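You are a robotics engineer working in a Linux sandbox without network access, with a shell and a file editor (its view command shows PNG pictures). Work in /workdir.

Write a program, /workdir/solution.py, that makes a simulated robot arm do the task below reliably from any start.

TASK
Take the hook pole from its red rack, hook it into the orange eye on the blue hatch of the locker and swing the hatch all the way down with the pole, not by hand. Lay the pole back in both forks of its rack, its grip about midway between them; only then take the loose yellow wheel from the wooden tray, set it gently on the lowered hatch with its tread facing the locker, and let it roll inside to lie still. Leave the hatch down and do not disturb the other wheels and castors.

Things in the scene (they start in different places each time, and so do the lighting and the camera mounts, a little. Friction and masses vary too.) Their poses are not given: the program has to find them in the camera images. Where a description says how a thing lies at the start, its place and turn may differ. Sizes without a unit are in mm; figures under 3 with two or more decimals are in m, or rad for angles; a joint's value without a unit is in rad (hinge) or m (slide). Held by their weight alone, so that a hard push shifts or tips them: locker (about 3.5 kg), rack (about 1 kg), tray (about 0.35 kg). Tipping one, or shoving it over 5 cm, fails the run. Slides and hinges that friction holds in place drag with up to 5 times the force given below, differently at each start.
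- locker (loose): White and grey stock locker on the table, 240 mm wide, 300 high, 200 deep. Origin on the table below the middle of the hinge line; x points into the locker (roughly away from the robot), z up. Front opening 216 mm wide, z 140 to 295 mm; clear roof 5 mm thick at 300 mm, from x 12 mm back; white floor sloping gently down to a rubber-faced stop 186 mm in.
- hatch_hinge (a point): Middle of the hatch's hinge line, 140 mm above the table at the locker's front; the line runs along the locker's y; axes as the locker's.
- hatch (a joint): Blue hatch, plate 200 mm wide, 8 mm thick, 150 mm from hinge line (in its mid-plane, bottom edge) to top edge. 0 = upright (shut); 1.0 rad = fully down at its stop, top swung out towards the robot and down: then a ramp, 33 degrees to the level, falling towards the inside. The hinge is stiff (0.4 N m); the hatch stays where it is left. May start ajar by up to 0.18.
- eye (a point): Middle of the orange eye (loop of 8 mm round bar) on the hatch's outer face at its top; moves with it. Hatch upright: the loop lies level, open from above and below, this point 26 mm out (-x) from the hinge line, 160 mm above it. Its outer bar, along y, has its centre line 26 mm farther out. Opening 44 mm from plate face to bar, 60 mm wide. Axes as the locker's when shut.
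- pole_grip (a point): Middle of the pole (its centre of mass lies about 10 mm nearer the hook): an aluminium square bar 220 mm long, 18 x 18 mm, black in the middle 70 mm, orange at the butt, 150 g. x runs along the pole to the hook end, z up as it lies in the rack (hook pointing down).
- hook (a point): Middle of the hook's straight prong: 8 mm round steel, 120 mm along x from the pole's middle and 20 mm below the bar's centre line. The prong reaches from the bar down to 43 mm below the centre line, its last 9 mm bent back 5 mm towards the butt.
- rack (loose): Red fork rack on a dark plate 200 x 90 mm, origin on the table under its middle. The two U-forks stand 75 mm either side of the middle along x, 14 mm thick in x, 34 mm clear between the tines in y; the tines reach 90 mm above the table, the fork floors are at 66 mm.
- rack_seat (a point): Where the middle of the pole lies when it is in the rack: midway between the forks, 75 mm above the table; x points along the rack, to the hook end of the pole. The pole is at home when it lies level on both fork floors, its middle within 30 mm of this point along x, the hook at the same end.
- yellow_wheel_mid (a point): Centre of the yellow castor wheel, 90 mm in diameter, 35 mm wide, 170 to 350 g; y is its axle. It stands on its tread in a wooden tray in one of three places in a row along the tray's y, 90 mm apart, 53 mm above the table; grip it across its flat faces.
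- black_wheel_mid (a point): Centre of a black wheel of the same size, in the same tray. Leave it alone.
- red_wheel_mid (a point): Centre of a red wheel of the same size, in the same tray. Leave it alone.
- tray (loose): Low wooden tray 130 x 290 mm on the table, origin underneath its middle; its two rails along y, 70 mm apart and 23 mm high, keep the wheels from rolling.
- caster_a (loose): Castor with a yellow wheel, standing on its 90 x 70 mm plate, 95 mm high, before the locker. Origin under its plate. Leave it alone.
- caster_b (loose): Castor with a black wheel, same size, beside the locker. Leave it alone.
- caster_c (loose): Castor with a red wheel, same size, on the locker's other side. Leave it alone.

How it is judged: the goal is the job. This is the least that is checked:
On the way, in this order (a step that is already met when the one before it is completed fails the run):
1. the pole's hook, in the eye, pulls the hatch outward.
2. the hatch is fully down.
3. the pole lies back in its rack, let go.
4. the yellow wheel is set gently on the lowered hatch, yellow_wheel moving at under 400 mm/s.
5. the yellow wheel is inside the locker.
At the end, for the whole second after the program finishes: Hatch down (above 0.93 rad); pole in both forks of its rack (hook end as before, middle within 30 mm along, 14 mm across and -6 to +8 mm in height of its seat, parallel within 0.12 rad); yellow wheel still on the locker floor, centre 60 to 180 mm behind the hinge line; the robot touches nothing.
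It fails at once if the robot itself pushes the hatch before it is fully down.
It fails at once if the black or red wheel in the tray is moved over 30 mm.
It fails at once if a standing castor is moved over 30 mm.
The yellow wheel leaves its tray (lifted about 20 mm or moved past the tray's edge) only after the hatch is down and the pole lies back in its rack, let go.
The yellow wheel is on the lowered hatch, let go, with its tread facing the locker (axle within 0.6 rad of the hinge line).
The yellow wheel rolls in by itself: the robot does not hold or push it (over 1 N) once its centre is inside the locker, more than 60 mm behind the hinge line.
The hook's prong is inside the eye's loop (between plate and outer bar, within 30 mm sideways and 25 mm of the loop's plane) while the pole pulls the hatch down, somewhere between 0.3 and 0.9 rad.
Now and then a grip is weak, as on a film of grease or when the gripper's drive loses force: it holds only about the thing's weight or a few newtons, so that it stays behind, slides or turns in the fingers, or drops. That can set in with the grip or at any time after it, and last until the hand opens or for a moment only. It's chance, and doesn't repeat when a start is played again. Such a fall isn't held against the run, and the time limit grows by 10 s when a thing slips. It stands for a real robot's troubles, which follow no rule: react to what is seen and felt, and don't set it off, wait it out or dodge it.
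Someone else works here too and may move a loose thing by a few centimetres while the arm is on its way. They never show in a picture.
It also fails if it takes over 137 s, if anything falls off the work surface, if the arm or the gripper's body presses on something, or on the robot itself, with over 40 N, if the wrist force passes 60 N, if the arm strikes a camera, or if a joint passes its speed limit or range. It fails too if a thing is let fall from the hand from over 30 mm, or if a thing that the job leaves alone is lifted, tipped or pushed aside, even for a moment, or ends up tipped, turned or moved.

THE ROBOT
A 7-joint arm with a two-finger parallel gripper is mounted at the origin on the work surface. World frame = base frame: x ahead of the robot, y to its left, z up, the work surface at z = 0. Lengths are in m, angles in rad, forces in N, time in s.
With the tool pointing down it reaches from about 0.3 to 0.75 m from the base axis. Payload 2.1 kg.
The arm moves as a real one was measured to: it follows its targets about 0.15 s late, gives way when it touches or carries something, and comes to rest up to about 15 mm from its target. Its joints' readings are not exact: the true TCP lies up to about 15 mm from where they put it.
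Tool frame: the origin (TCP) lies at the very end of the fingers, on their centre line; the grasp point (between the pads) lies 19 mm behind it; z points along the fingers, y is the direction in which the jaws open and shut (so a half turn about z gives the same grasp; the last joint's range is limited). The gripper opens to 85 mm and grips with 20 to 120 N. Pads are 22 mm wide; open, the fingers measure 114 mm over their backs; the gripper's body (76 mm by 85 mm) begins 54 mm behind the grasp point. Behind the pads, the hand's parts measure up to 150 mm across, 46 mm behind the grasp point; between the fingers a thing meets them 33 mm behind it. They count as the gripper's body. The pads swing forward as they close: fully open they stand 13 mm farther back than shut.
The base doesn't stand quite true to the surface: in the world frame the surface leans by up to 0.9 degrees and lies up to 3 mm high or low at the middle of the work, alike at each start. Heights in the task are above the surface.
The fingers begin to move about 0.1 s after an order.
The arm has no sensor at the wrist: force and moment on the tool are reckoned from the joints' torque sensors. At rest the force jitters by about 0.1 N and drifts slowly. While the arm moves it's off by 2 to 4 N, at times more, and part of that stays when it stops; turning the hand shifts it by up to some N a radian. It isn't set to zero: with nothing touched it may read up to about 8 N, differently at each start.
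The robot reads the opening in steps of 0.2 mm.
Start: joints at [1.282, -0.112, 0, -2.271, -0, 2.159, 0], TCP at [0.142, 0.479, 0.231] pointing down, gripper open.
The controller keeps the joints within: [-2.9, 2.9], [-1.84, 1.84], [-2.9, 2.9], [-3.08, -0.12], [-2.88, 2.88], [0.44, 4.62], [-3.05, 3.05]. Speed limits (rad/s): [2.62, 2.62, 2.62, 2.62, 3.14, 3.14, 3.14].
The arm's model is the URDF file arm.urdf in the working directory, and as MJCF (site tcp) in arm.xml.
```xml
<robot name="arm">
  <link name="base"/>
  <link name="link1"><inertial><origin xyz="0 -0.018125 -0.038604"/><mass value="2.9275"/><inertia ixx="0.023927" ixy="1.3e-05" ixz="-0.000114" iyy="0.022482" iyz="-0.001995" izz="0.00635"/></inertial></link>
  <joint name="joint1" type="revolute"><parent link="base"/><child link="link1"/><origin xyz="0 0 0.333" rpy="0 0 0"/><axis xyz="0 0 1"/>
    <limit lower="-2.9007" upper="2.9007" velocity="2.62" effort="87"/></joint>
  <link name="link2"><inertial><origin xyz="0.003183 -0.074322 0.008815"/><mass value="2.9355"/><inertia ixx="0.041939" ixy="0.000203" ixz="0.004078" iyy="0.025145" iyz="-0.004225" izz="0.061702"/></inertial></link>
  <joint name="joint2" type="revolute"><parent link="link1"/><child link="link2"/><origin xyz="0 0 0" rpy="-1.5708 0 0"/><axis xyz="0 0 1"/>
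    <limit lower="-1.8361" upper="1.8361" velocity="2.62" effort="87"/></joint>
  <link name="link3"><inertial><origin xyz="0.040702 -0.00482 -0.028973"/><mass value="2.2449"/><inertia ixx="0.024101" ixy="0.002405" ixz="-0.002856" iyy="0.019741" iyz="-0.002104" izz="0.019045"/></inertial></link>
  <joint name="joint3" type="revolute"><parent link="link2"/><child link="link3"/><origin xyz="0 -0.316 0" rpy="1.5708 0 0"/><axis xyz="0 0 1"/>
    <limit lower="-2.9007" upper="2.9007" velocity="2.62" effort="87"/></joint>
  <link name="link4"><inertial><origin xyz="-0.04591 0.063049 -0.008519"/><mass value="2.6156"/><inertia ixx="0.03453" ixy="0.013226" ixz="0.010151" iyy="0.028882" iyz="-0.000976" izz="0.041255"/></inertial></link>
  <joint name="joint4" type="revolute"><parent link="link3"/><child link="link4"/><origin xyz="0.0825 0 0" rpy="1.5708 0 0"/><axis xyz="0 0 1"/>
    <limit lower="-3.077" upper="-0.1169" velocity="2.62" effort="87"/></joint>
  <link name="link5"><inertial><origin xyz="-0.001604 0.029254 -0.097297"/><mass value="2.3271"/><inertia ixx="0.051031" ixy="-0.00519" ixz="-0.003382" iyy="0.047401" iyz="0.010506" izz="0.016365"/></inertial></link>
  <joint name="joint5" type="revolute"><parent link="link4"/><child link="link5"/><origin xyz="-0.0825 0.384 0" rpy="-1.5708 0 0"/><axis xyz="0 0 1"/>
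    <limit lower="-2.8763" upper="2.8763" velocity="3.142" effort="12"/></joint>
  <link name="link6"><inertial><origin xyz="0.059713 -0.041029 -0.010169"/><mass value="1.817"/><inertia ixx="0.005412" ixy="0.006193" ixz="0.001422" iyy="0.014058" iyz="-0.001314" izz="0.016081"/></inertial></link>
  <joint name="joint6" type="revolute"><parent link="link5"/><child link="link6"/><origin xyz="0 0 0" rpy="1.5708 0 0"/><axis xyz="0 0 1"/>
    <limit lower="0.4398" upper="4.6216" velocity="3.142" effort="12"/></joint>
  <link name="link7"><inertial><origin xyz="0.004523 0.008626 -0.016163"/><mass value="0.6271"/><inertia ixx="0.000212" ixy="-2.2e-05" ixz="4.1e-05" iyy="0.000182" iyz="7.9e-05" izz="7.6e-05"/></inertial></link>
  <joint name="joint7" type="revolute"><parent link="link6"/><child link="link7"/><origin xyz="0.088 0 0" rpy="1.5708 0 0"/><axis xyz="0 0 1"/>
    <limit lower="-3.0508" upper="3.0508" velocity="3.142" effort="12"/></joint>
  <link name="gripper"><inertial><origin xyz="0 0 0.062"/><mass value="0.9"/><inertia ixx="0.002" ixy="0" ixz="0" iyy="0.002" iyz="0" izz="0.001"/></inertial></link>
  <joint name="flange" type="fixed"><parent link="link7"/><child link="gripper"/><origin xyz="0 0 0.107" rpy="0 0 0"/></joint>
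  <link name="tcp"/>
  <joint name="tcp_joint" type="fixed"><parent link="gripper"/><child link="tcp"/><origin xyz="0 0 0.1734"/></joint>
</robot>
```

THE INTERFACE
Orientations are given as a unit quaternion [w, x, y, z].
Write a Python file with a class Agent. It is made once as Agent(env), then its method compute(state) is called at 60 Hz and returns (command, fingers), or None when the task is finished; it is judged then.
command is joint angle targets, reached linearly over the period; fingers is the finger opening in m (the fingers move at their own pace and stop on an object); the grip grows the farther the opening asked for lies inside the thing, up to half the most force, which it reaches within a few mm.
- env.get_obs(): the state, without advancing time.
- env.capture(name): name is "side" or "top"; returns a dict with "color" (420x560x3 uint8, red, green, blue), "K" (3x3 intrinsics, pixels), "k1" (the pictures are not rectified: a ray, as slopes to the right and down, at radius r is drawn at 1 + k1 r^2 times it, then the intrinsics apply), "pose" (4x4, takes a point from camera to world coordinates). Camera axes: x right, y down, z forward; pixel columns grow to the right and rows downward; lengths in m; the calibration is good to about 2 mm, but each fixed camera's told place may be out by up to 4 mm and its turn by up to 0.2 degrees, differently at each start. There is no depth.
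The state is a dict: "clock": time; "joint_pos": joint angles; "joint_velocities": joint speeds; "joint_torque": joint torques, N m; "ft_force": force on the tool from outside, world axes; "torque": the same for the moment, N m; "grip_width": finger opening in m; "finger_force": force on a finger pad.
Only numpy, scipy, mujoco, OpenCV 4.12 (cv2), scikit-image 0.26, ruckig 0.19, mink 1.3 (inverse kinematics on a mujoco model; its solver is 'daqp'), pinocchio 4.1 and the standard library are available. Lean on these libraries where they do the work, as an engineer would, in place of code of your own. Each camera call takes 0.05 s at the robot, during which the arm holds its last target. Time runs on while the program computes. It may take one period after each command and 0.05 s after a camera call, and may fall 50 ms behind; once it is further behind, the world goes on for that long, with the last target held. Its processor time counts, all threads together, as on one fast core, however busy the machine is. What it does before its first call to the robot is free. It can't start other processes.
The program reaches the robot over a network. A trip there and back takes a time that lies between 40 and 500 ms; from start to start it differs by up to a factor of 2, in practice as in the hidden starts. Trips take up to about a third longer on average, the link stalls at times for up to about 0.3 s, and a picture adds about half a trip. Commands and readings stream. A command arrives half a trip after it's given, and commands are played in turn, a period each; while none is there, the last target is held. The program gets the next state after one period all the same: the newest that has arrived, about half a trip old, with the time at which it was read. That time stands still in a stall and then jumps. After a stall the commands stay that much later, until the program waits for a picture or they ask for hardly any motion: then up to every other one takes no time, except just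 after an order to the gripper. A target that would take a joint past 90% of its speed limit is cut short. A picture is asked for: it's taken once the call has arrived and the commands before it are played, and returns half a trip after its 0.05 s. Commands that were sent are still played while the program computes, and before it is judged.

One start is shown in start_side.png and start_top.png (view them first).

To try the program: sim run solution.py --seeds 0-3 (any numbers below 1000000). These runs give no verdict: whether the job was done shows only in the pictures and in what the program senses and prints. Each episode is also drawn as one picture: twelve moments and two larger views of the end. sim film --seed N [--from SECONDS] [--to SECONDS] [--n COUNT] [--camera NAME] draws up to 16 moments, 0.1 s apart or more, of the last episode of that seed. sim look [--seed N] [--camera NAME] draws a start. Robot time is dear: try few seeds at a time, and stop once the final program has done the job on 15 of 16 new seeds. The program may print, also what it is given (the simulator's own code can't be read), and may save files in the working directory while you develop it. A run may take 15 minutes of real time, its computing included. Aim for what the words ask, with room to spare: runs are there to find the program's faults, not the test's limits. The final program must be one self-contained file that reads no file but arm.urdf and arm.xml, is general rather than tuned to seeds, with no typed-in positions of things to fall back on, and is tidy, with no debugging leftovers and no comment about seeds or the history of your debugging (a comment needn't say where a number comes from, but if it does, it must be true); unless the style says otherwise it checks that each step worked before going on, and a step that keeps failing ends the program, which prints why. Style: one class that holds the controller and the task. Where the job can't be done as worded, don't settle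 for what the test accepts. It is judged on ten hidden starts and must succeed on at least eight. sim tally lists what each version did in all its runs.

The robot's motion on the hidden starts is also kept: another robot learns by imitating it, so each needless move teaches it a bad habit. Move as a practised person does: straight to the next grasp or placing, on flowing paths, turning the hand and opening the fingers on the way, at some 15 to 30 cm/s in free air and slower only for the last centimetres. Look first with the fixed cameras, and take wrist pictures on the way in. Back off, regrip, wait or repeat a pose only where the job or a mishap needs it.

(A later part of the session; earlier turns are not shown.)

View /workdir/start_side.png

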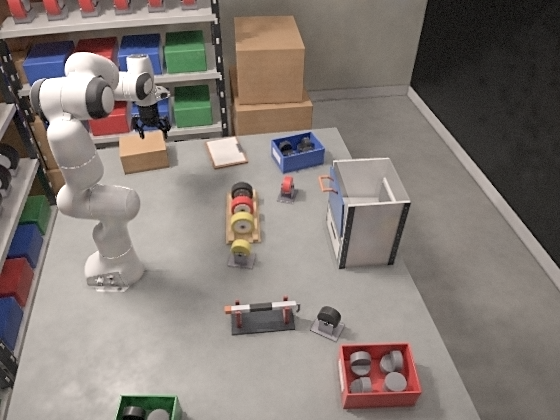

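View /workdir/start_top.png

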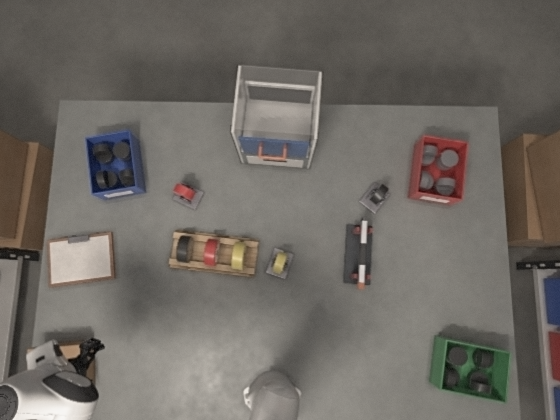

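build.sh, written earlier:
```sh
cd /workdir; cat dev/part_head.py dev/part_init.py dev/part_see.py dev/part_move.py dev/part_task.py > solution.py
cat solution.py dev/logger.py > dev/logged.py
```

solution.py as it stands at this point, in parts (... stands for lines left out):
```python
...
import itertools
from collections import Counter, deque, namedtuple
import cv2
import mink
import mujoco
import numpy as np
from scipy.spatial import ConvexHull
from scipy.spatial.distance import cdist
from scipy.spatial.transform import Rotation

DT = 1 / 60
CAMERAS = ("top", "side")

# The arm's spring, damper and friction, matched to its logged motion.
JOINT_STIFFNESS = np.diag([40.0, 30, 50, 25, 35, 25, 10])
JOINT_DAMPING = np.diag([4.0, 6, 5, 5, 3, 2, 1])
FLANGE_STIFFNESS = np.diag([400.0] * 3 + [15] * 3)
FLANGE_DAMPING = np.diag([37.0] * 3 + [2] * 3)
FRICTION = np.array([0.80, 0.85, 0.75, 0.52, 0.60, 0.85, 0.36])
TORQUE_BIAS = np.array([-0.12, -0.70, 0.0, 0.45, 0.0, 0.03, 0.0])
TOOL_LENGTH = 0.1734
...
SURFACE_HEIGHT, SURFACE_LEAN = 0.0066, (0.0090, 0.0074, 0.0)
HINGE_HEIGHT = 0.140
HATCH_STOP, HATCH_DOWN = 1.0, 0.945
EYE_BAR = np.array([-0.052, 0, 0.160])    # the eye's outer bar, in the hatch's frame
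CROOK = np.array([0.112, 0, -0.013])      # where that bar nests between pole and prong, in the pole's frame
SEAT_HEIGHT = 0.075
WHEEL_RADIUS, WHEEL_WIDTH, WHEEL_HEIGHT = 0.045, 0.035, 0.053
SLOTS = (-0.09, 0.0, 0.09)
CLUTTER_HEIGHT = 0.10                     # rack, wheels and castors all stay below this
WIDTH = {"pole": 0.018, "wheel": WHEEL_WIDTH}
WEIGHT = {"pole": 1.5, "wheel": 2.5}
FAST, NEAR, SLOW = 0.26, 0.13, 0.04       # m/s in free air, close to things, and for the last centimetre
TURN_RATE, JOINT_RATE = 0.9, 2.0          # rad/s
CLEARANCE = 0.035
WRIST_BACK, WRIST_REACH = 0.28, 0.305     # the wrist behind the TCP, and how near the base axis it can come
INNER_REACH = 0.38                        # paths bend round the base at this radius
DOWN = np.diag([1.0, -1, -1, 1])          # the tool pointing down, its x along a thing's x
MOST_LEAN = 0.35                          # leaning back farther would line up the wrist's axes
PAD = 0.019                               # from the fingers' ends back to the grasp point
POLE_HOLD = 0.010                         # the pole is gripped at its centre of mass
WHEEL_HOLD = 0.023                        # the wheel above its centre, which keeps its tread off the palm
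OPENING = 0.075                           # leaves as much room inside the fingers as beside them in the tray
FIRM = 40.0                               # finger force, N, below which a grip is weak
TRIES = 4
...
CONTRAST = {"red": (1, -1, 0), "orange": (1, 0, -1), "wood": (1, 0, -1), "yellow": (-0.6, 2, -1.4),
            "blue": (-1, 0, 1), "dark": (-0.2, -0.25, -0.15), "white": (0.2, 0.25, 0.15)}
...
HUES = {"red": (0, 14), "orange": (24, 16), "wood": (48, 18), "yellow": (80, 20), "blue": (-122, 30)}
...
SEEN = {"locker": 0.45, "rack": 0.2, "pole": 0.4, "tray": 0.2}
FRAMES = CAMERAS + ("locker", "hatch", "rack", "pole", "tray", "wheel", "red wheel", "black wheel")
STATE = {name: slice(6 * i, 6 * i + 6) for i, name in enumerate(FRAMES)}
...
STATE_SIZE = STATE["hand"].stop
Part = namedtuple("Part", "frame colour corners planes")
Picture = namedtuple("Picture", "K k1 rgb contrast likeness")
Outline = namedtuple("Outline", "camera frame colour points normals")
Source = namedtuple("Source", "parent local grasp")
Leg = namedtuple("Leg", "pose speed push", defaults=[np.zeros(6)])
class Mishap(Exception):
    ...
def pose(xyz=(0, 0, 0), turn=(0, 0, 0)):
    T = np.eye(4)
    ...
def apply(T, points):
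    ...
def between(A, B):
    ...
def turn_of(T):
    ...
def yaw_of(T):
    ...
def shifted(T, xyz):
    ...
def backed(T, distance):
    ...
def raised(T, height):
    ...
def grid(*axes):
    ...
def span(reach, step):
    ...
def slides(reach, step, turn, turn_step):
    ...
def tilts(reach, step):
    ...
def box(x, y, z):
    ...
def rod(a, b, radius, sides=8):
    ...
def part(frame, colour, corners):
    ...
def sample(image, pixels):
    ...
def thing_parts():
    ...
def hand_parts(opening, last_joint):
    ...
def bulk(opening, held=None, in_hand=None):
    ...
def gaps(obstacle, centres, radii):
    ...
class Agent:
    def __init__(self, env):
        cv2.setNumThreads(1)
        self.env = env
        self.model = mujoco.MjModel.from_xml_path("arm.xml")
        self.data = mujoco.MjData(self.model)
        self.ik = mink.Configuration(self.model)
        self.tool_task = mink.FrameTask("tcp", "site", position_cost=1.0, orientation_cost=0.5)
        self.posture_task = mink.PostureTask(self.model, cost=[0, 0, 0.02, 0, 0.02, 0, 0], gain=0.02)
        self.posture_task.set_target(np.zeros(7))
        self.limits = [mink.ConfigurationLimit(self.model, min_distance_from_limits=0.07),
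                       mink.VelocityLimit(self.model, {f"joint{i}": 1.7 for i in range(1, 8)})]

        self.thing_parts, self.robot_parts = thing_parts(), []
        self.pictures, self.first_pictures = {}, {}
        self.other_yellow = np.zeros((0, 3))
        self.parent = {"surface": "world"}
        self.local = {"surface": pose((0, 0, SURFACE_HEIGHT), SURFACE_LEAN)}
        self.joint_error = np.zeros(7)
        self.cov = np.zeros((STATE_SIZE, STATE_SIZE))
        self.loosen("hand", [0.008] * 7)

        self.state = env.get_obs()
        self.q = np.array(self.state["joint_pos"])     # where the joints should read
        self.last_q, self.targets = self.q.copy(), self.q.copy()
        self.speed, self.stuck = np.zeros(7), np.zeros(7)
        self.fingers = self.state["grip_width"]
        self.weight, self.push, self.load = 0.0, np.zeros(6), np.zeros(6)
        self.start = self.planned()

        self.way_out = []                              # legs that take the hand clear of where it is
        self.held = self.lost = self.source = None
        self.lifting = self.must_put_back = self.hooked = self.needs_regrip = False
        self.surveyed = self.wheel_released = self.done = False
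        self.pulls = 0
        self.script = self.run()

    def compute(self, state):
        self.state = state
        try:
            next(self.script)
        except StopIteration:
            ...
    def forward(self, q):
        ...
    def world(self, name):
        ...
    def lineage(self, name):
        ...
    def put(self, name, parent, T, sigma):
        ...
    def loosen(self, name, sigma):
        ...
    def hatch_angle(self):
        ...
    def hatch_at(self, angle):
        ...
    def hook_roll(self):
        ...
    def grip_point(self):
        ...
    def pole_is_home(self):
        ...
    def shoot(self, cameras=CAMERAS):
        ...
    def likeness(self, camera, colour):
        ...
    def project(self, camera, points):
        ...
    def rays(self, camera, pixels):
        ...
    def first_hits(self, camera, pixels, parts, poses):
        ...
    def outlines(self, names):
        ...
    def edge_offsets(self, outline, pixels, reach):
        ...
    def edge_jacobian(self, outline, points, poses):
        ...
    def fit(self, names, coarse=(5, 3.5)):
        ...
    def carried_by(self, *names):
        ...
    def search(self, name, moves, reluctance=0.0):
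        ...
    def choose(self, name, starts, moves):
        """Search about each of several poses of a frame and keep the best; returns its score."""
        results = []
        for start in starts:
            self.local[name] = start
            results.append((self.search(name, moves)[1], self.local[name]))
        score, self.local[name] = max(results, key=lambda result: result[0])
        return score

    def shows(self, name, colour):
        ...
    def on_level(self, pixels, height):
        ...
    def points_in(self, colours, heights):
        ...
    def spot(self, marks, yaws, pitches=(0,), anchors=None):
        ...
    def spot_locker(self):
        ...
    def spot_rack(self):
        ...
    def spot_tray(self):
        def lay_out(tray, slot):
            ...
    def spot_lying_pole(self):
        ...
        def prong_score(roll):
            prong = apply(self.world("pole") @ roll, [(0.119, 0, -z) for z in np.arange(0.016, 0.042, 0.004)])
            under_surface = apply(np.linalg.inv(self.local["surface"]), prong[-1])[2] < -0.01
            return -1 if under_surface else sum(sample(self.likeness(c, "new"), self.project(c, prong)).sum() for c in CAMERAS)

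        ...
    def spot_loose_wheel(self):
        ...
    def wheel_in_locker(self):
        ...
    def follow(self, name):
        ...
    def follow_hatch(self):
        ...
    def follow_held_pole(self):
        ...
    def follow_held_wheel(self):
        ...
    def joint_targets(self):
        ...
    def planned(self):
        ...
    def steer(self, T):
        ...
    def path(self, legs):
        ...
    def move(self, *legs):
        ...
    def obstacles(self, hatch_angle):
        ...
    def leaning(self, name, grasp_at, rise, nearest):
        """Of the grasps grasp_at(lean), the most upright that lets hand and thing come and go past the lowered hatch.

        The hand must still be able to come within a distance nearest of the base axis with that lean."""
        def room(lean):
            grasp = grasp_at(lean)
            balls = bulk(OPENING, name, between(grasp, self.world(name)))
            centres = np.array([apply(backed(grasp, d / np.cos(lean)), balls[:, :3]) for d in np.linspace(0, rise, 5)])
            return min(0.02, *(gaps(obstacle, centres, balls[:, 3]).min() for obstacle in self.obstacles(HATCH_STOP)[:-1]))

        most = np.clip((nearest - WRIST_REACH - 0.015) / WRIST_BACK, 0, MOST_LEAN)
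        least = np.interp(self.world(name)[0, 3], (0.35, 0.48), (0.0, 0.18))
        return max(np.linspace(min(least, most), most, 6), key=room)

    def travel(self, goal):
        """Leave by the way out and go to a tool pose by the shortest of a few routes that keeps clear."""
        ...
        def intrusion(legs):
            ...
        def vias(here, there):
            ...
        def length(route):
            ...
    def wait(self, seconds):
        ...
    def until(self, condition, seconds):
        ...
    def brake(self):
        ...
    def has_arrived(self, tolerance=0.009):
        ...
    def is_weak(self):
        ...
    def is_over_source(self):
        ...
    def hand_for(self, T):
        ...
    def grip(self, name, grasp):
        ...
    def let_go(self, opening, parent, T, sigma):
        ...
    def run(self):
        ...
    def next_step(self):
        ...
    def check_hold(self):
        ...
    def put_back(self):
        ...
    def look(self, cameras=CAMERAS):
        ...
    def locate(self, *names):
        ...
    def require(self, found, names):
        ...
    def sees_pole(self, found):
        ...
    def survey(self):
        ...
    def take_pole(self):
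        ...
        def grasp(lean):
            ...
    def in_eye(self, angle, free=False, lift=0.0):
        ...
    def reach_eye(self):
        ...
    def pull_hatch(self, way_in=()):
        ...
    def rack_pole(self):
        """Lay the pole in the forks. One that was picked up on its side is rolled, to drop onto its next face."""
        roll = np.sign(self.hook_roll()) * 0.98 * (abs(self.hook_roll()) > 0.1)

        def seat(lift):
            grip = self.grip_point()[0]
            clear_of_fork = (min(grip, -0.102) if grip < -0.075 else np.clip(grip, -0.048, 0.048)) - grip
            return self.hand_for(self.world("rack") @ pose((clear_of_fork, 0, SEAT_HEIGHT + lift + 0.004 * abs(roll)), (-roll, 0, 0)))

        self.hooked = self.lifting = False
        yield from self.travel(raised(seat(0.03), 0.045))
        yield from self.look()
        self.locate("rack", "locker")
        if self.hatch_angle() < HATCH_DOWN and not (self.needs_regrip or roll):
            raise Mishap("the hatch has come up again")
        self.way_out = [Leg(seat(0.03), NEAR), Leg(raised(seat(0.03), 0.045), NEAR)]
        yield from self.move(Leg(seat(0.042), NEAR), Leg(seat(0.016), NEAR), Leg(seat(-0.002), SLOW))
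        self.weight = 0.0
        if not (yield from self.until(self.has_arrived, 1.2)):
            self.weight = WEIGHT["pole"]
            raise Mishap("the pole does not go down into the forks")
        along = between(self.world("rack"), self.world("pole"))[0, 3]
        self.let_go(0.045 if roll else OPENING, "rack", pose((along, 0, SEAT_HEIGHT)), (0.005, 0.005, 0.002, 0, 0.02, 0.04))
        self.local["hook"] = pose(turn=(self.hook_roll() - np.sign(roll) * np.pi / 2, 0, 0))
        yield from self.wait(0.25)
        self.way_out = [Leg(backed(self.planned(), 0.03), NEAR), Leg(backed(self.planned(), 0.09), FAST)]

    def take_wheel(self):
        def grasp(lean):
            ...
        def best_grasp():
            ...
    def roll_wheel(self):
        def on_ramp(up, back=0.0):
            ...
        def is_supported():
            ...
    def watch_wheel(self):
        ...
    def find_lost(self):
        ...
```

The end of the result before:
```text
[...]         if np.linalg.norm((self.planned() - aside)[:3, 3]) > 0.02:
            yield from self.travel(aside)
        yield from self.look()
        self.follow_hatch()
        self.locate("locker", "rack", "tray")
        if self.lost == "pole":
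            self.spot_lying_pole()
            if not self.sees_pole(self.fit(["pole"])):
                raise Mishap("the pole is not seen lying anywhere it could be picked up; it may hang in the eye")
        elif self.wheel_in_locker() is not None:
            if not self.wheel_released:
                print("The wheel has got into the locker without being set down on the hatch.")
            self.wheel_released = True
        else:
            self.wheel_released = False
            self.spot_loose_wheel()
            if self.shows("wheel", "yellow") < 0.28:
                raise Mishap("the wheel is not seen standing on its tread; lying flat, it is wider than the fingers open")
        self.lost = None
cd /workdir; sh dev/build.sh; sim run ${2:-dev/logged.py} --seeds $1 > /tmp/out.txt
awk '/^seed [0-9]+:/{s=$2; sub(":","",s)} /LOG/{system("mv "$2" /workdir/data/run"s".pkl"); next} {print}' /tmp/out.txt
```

```bash
cd /workdir && for f in dev/part_*.py; do awk -v f=$f 'length>120{print f":"NR": "length": "$0}' $f; done; cat dev/logger.py | head -60; cat dev/sub.py
```

```text
dev/part_move.py:79: 123:             return min(0.02, *(gaps(obstacle, centres, balls[:, 3]).min() for obstacle in self.obstacles(HATCH_STOP)[:-1]))
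dev/part_move.py:173: 121:         self.put(name, "hand", pose((T[0, 3], 0, T[2, 3]), (0, pitch, 0)) @ DOWN, (0.003, 0.0005, 0.003, 0.01, 0, 0.005))
dev/part_see.py:79: 142:                 known[colour] = np.clip(np.abs(change - cv2.medianBlur(change[::4, ::4], 5).repeat(4, 0).repeat(4, 1)).max(2) * 6 - 0.4, 0, 1)
dev/part_see.py:84: 126:                 known[colour] = np.clip(np.hypot(a, b) * 6 - 0.5, 0, 1) * np.exp(-((np.arctan2(b, a) - hue) / tolerance) ** 2)
dev/part_see.py:171: 122:                 J[:, STATE[name]] = moment @ self.data.xaxis.T + gradient @ np.cross(self.data.xanchor, self.data.xaxis).T
dev/part_see.py:224: 124:             inside, outside = np.split(sample(cv2.GaussianBlur(picture.contrast[o.colour], (0, 0), 0.8), pixels), 2, axis=1)
dev/part_see.py:316: 121:         yellow, top = self.points_in(["yellow"], [0.085]), apply(self.local["tray"] @ self.local["wheel"], (0, 0, 0.032))
dev/part_see.py:331: 139:         self.choose("pole", starts, grid(span(0.01, 0.005), span(0.01, 0.005), span(0.01, 0.005), [0], span(0.08, 0.08), span(0.06, 0.06)))
dev/part_see.py:337: 127:             return -1 if under_surface else sum(sample(self.likeness(c, "new"), self.project(c, prong)).sum() for c in CAMERAS)
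dev/part_see.py:368: 130:         self.choose("hatch", [pose((0, 0, HINGE_HEIGHT), (0, -angle, 0)) for angle in (0.1, 0.38, 0.66, 0.94)], tilts(0.14, 0.02))
dev/part_task.py:115: 125:             self.search("pole", grid(span(0.04, 0.004), span(0.008, 0.004), [0], [0], [0], span(0.08, 0.04)), reluctance=0.1)
dev/part_task.py:136: 126:         if self.is_weak() or abs(self.grip_point()[0] - POLE_HOLD) > 0.04 or abs(turn_of(self.local["pole"] @ DOWN)[1]) > 0.6:
dev/part_task.py:173: 125:             raise Mishap(f"the hatch stands at {angle:.2f} rad" + ("" if self.hooked else " and the hook is not in the eye"))
dev/part_task.py:182: 134:             return self.hand_for(self.world("rack") @ pose((clear_of_fork, 0, SEAT_HEIGHT + lift + 0.004 * abs(roll)), (-roll, 0, 0)))
dev/part_task.py:197: 124:         self.let_go(0.045 if roll else OPENING, "rack", pose((along, 0, SEAT_HEIGHT)), (0.005, 0.005, 0.002, 0, 0.02, 0.04))
dev/part_task.py:305: 122:                 raise Mishap("the wheel is not seen standing on its tread; lying flat, it is wider than the fingers open")


import pickle, time
Base = Agent
class Rec:
    def __init__(s, env): s.env = env; s.shots = {}
    def get_obs(s): return s.env.get_obs()
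    def capture(s, c): s.shots[c] = s.env.capture(c); return s.shots[c]
class Agent(Base):
    def __init__(self, env):
        self.log, self.looks = [], []
        super().__init__(Rec(env))
    def snap(self):
        return dict(local=dict(self.local), parent=dict(self.parent), cov=self.cov.copy(), joint_error=self.joint_error.copy())
    def shoot(self, *a, **k):
        self.env.shots = {}; super().shoot(*a, **k); self.t0 = time.process_time(); self.before = self.snap()
    def fit(self, names, **k):
        r = super().fit(names, **k); np.set_printoptions(precision=1, suppress=True, linewidth=200)
        self.looks.append(dict(self.env.shots, st=self.state, before=self.before, after=self.snap(), names=list(names)))
        f = lambda n: np.r_[self.local[n][:3, 3] * 1e3, turn_of(self.local[n] @ (DOWN if self.parent[n] == 'hand' else np.eye(4))) * 100].round().astype(int).tolist()
        H = self.world('hand')[:3, 3]
        print(f"L{len(self.looks)-1} t={self.state['clock']:.1f} cpu={time.process_time()-self.t0:.2f} cal", (H - self.forward(self.state['joint_pos'])[:3, 3]) * 1e3, 'trk', (H - self.planned()[:3, 3]) * 1e3,
              f'hatch {self.hatch_angle():.3f}', *[f"{n}:{v:.2f}{str(f(n)).replace(' ','') if n in ('locker','rack','pole','tray','wheel') else ''}" for n, v in r.items() if ' ' not in n])
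        return r
    def compute(self, state):
        try: out = super().compute(state)
        except Exception:
            import traceback; print(traceback.format_exc()); out = None
        if out is None:
            name = f"/workdir/data/r{time.time():.3f}.pkl"; print('LOG', name)
            pickle.dump((self.log, self.looks), open(name, 'wb'))
        else: self.log.append((state, self.q.copy(), out[0], out[1], self.load.copy(), self.joint_error.copy()))
        return out
def sub(f,*pairs):
    s=open(f).read()
    for a,b in pairs:
        assert a in s,a
        s=s.replace(a,b)
    open(f,'w').write(s)
def cut(f,a,b,new):
    s=open(f).read(); i=s.index(a); j=s.index(b,i) if b else len(s)
    open(f,'w').write(s[:i]+new+s[j:])
```

```bash
cd /workdir && cat > /tmp/e.py <<'EOF'
import sys; sys.path.insert(0,'/workdir/dev'); from sub import *
sub('dev/part_move.py',
("""            return min(0.02, *(gaps(obstacle, centres, balls[:, 3]).min() for obstacle in self.obstacles(HATCH_STOP)[:-1]))
""","""            return min(0.02, *(gaps(obstacle, centres, balls[:, 3]).min() for obstacle in locker)))
""".replace("locker)))","locker))")),
("""        most = np.clip((nearest""","""        locker = self.obstacles(HATCH_STOP)[:-1]
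        most = np.clip((nearest"""),
("""        self.put(name, "hand", pose((T[0, 3], 0, T[2, 3]), (0, pitch, 0)) @ DOWN, (0.003, 0.0005, 0.003, 0.01, 0, 0.005))
""","""        between_pads = pose((T[0, 3], 0, T[2, 3]), (0, pitch, 0)) @ DOWN
        self.put(name, "hand", between_pads, (0.003, 0.0005, 0.003, 0.01, 0, 0.005))
"""))
sub('dev/part_see.py',
("""                known[colour] = np.clip(np.abs(change - cv2.medianBlur(change[::4, ::4], 5).repeat(4, 0).repeat(4, 1)).max(2) * 6 - 0.4, 0, 1)
""","""                broad = cv2.medianBlur(change[::4, ::4], 5).repeat(4, 0).repeat(4, 1)
                known[colour] = np.clip(np.abs(change - broad).max(2) * 6 - 0.4, 0, 1)
"""),
("""                known[colour] = np.clip(np.hypot(a, b) * 6 - 0.5, 0, 1) * np.exp(-((np.arctan2(b, a) - hue) / tolerance) ** 2)
""","""                saturation = np.clip(np.hypot(a, b) * 6 - 0.5, 0, 1)
                known[colour] = saturation * np.exp(-((np.arctan2(b, a) - hue) / tolerance) ** 2)
"""),
("""                J[:, STATE[name]] = moment @ self.data.xaxis.T + gradient @ np.cross(self.data.xanchor, self.data.xaxis).T
""","""                axes = self.data.xaxis
                J[:, STATE[name]] = moment @ axes.T + gradient @ np.cross(self.data.xanchor, axes).T
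"""),
("""            inside, outside = np.split(sample(cv2.GaussianBlur(picture.contrast[o.colour], (0, 0), 0.8), pixels), 2, axis=1)
""","""            image = cv2.GaussianBlur(picture.contrast[o.colour], (0, 0), 0.8)
            inside, outside = np.split(sample(image, pixels), 2, axis=1)
"""),
("""        yellow, top = self.points_in(["yellow"], [0.085]), apply(self.local["tray"] @ self.local["wheel"], (0, 0, 0.032))
""","""        yellow = self.points_in(["yellow"], [0.085])
        top = apply(self.local["tray"] @ self.local["wheel"], (0, 0, 0.032))
"""),
("""        self.choose("pole", starts, grid(span(0.01, 0.005), span(0.01, 0.005), span(0.01, 0.005), [0], span(0.08, 0.08), span(0.06, 0.06)))
""","""        near = span(0.01, 0.005)
        self.choose("pole", starts, grid(near, near, near, [0], span(0.08, 0.08), span(0.06, 0.06)))
"""),
("""            under_surface = apply(np.linalg.inv(self.local["surface"]), prong[-1])[2] < -0.01
            return -1 if under_surface else sum(sample(self.likeness(c, "new"), self.project(c, prong)).sum() for c in CAMERAS)
""","""            if apply(np.linalg.inv(self.local["surface"]), prong[-1])[2] < -0.01:
                return -1
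            return sum(sample(self.likeness(c, "new"), self.project(c, prong)).sum() for c in CAMERAS)
"""),
("""        self.choose("hatch", [pose((0, 0, HINGE_HEIGHT), (0, -angle, 0)) for angle in (0.1, 0.38, 0.66, 0.94)], tilts(0.14, 0.02))
""","""        starts = [pose((0, 0, HINGE_HEIGHT), (0, -angle, 0)) for angle in (0.1, 0.38, 0.66, 0.94)]
        self.choose("hatch", starts, tilts(0.14, 0.02))
"""),
('''keep the best; returns its score."""''','''keep the best."""'''),
("""        score, self.local[name] = max(results, key=lambda result: result[0])
        return score
""","""        self.local[name] = max(results, key=lambda result: result[0])[1]
"""))
sub('dev/part_task.py',
("""            self.search("pole", grid(span(0.04, 0.004), span(0.008, 0.004), [0], [0], [0], span(0.08, 0.04)), reluctance=0.1)
""","""            in_forks = grid(span(0.04, 0.004), span(0.008, 0.004), [0], [0], [0], span(0.08, 0.04))
            self.search("pole", in_forks, reluctance=0.1)
"""),
("""        if self.is_weak() or abs(self.grip_point()[0] - POLE_HOLD) > 0.04 or abs(turn_of(self.local["pole"] @ DOWN)[1]) > 0.6:
""","""        slid, turned = self.grip_point()[0] - POLE_HOLD, turn_of(self.local["pole"] @ DOWN)[1]
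        if self.is_weak() or abs(slid) > 0.04 or abs(turned) > 0.6:
"""),
("""            raise Mishap(f"the hatch stands at {angle:.2f} rad" + ("" if self.hooked else " and the hook is not in the eye"))
""","""            raise Mishap(f"the hatch stands at {angle:.2f} rad, the hook {'in' if self.hooked else 'out of'} the eye")
"""),
("""            return self.hand_for(self.world("rack") @ pose((clear_of_fork, 0, SEAT_HEIGHT + lift + 0.004 * abs(roll)), (-roll, 0, 0)))
""","""            height = SEAT_HEIGHT + lift + 0.004 * abs(roll)
            return self.hand_for(self.world("rack") @ pose((clear_of_fork, 0, height), (-roll, 0, 0)))
"""),
("""        along = between(self.world("rack"), self.world("pole"))[0, 3]
        self.let_go(0.045 if roll else OPENING, "rack", pose((along, 0, SEAT_HEIGHT)), (0.005, 0.005, 0.002, 0, 0.02, 0.04))
""","""        seated = pose((between(self.world("rack"), self.world("pole"))[0, 3], 0, SEAT_HEIGHT))
        self.let_go(0.045 if roll else OPENING, "rack", seated, (0.005, 0.005, 0.002, 0, 0.02, 0.04))
"""),
("the wheel is not seen standing on its tread; lying flat, it is wider than the fingers open","the wheel is not seen on its tread; lying flat, it is wider than the fingers open"))
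sub('dev/part_head.py',("# The arm's spring, damper and friction, matched to its logged motion.","# The arm as a spring, a damper and joint friction; these figures agree with its logged motion."))
f='dev/part_init.py'
cut(f,"        self.way_out = []  ","        self.pulls = 0","""        self.way_out = []                              # legs that take the hand clear of where it is
        self.held = self.lost = None                   # the thing in the fingers, and one to look for
        self.source = None                             # where the held thing was taken
        self.lifting = self.must_put_back = False      # it is still over that place; it has to go back there
        self.hooked = self.needs_regrip = False        # the prong is in the eye; the pole must go via its rack
        self.surveyed = self.wheel_released = self.done = False
""")
sub(f,("self.q = np.array(self.state[\"joint_pos\"])     # where","self.q = np.array(self.state[\"joint_pos\"])     # where"))
EOF
python /tmp/e.py && sh dev/build.sh && awk 'length>120' solution.py; python -m pyflakes solution.py 2>&1 | head; OMP_NUM_THREADS=1 python dev/plan.py 0 1 2>&1 | tail -20
```

```text
Done: the hatch is down, the pole is in its rack and the wheel lies still in the locker.
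0 1.58 [0.02 4.5s clr 207 tilt 0.17] [0.11 2.9s clr  23 tilt 0.17] [0.03 3.1s clr  -8 tilt 0.17] [0.02 4.2s clr  55 tilt 0.18] [0.07 3.1s clr  28 tilt 0.34] T 29 v 1.49 q4 -2.82 q3,5 [0.12 0.21] q6 2.69 e 0.0
Done: the hatch is down, the pole is in its rack and the wheel lies still in the locker.
1 1.82 [0.02 2.5s clr 246 tilt 0.03] [0.05 2.6s clr  21 tilt 0.02] [0.01 2.8s clr  -8 tilt 0.03] [0.01 3.4s clr  82 tilt 0.11] [0.12 2.9s clr  28 tilt 0.34] T 26 v 1.46 q4 -2.77 q3,5 [0.06 0.15] q6 2.78 e 0.0
```

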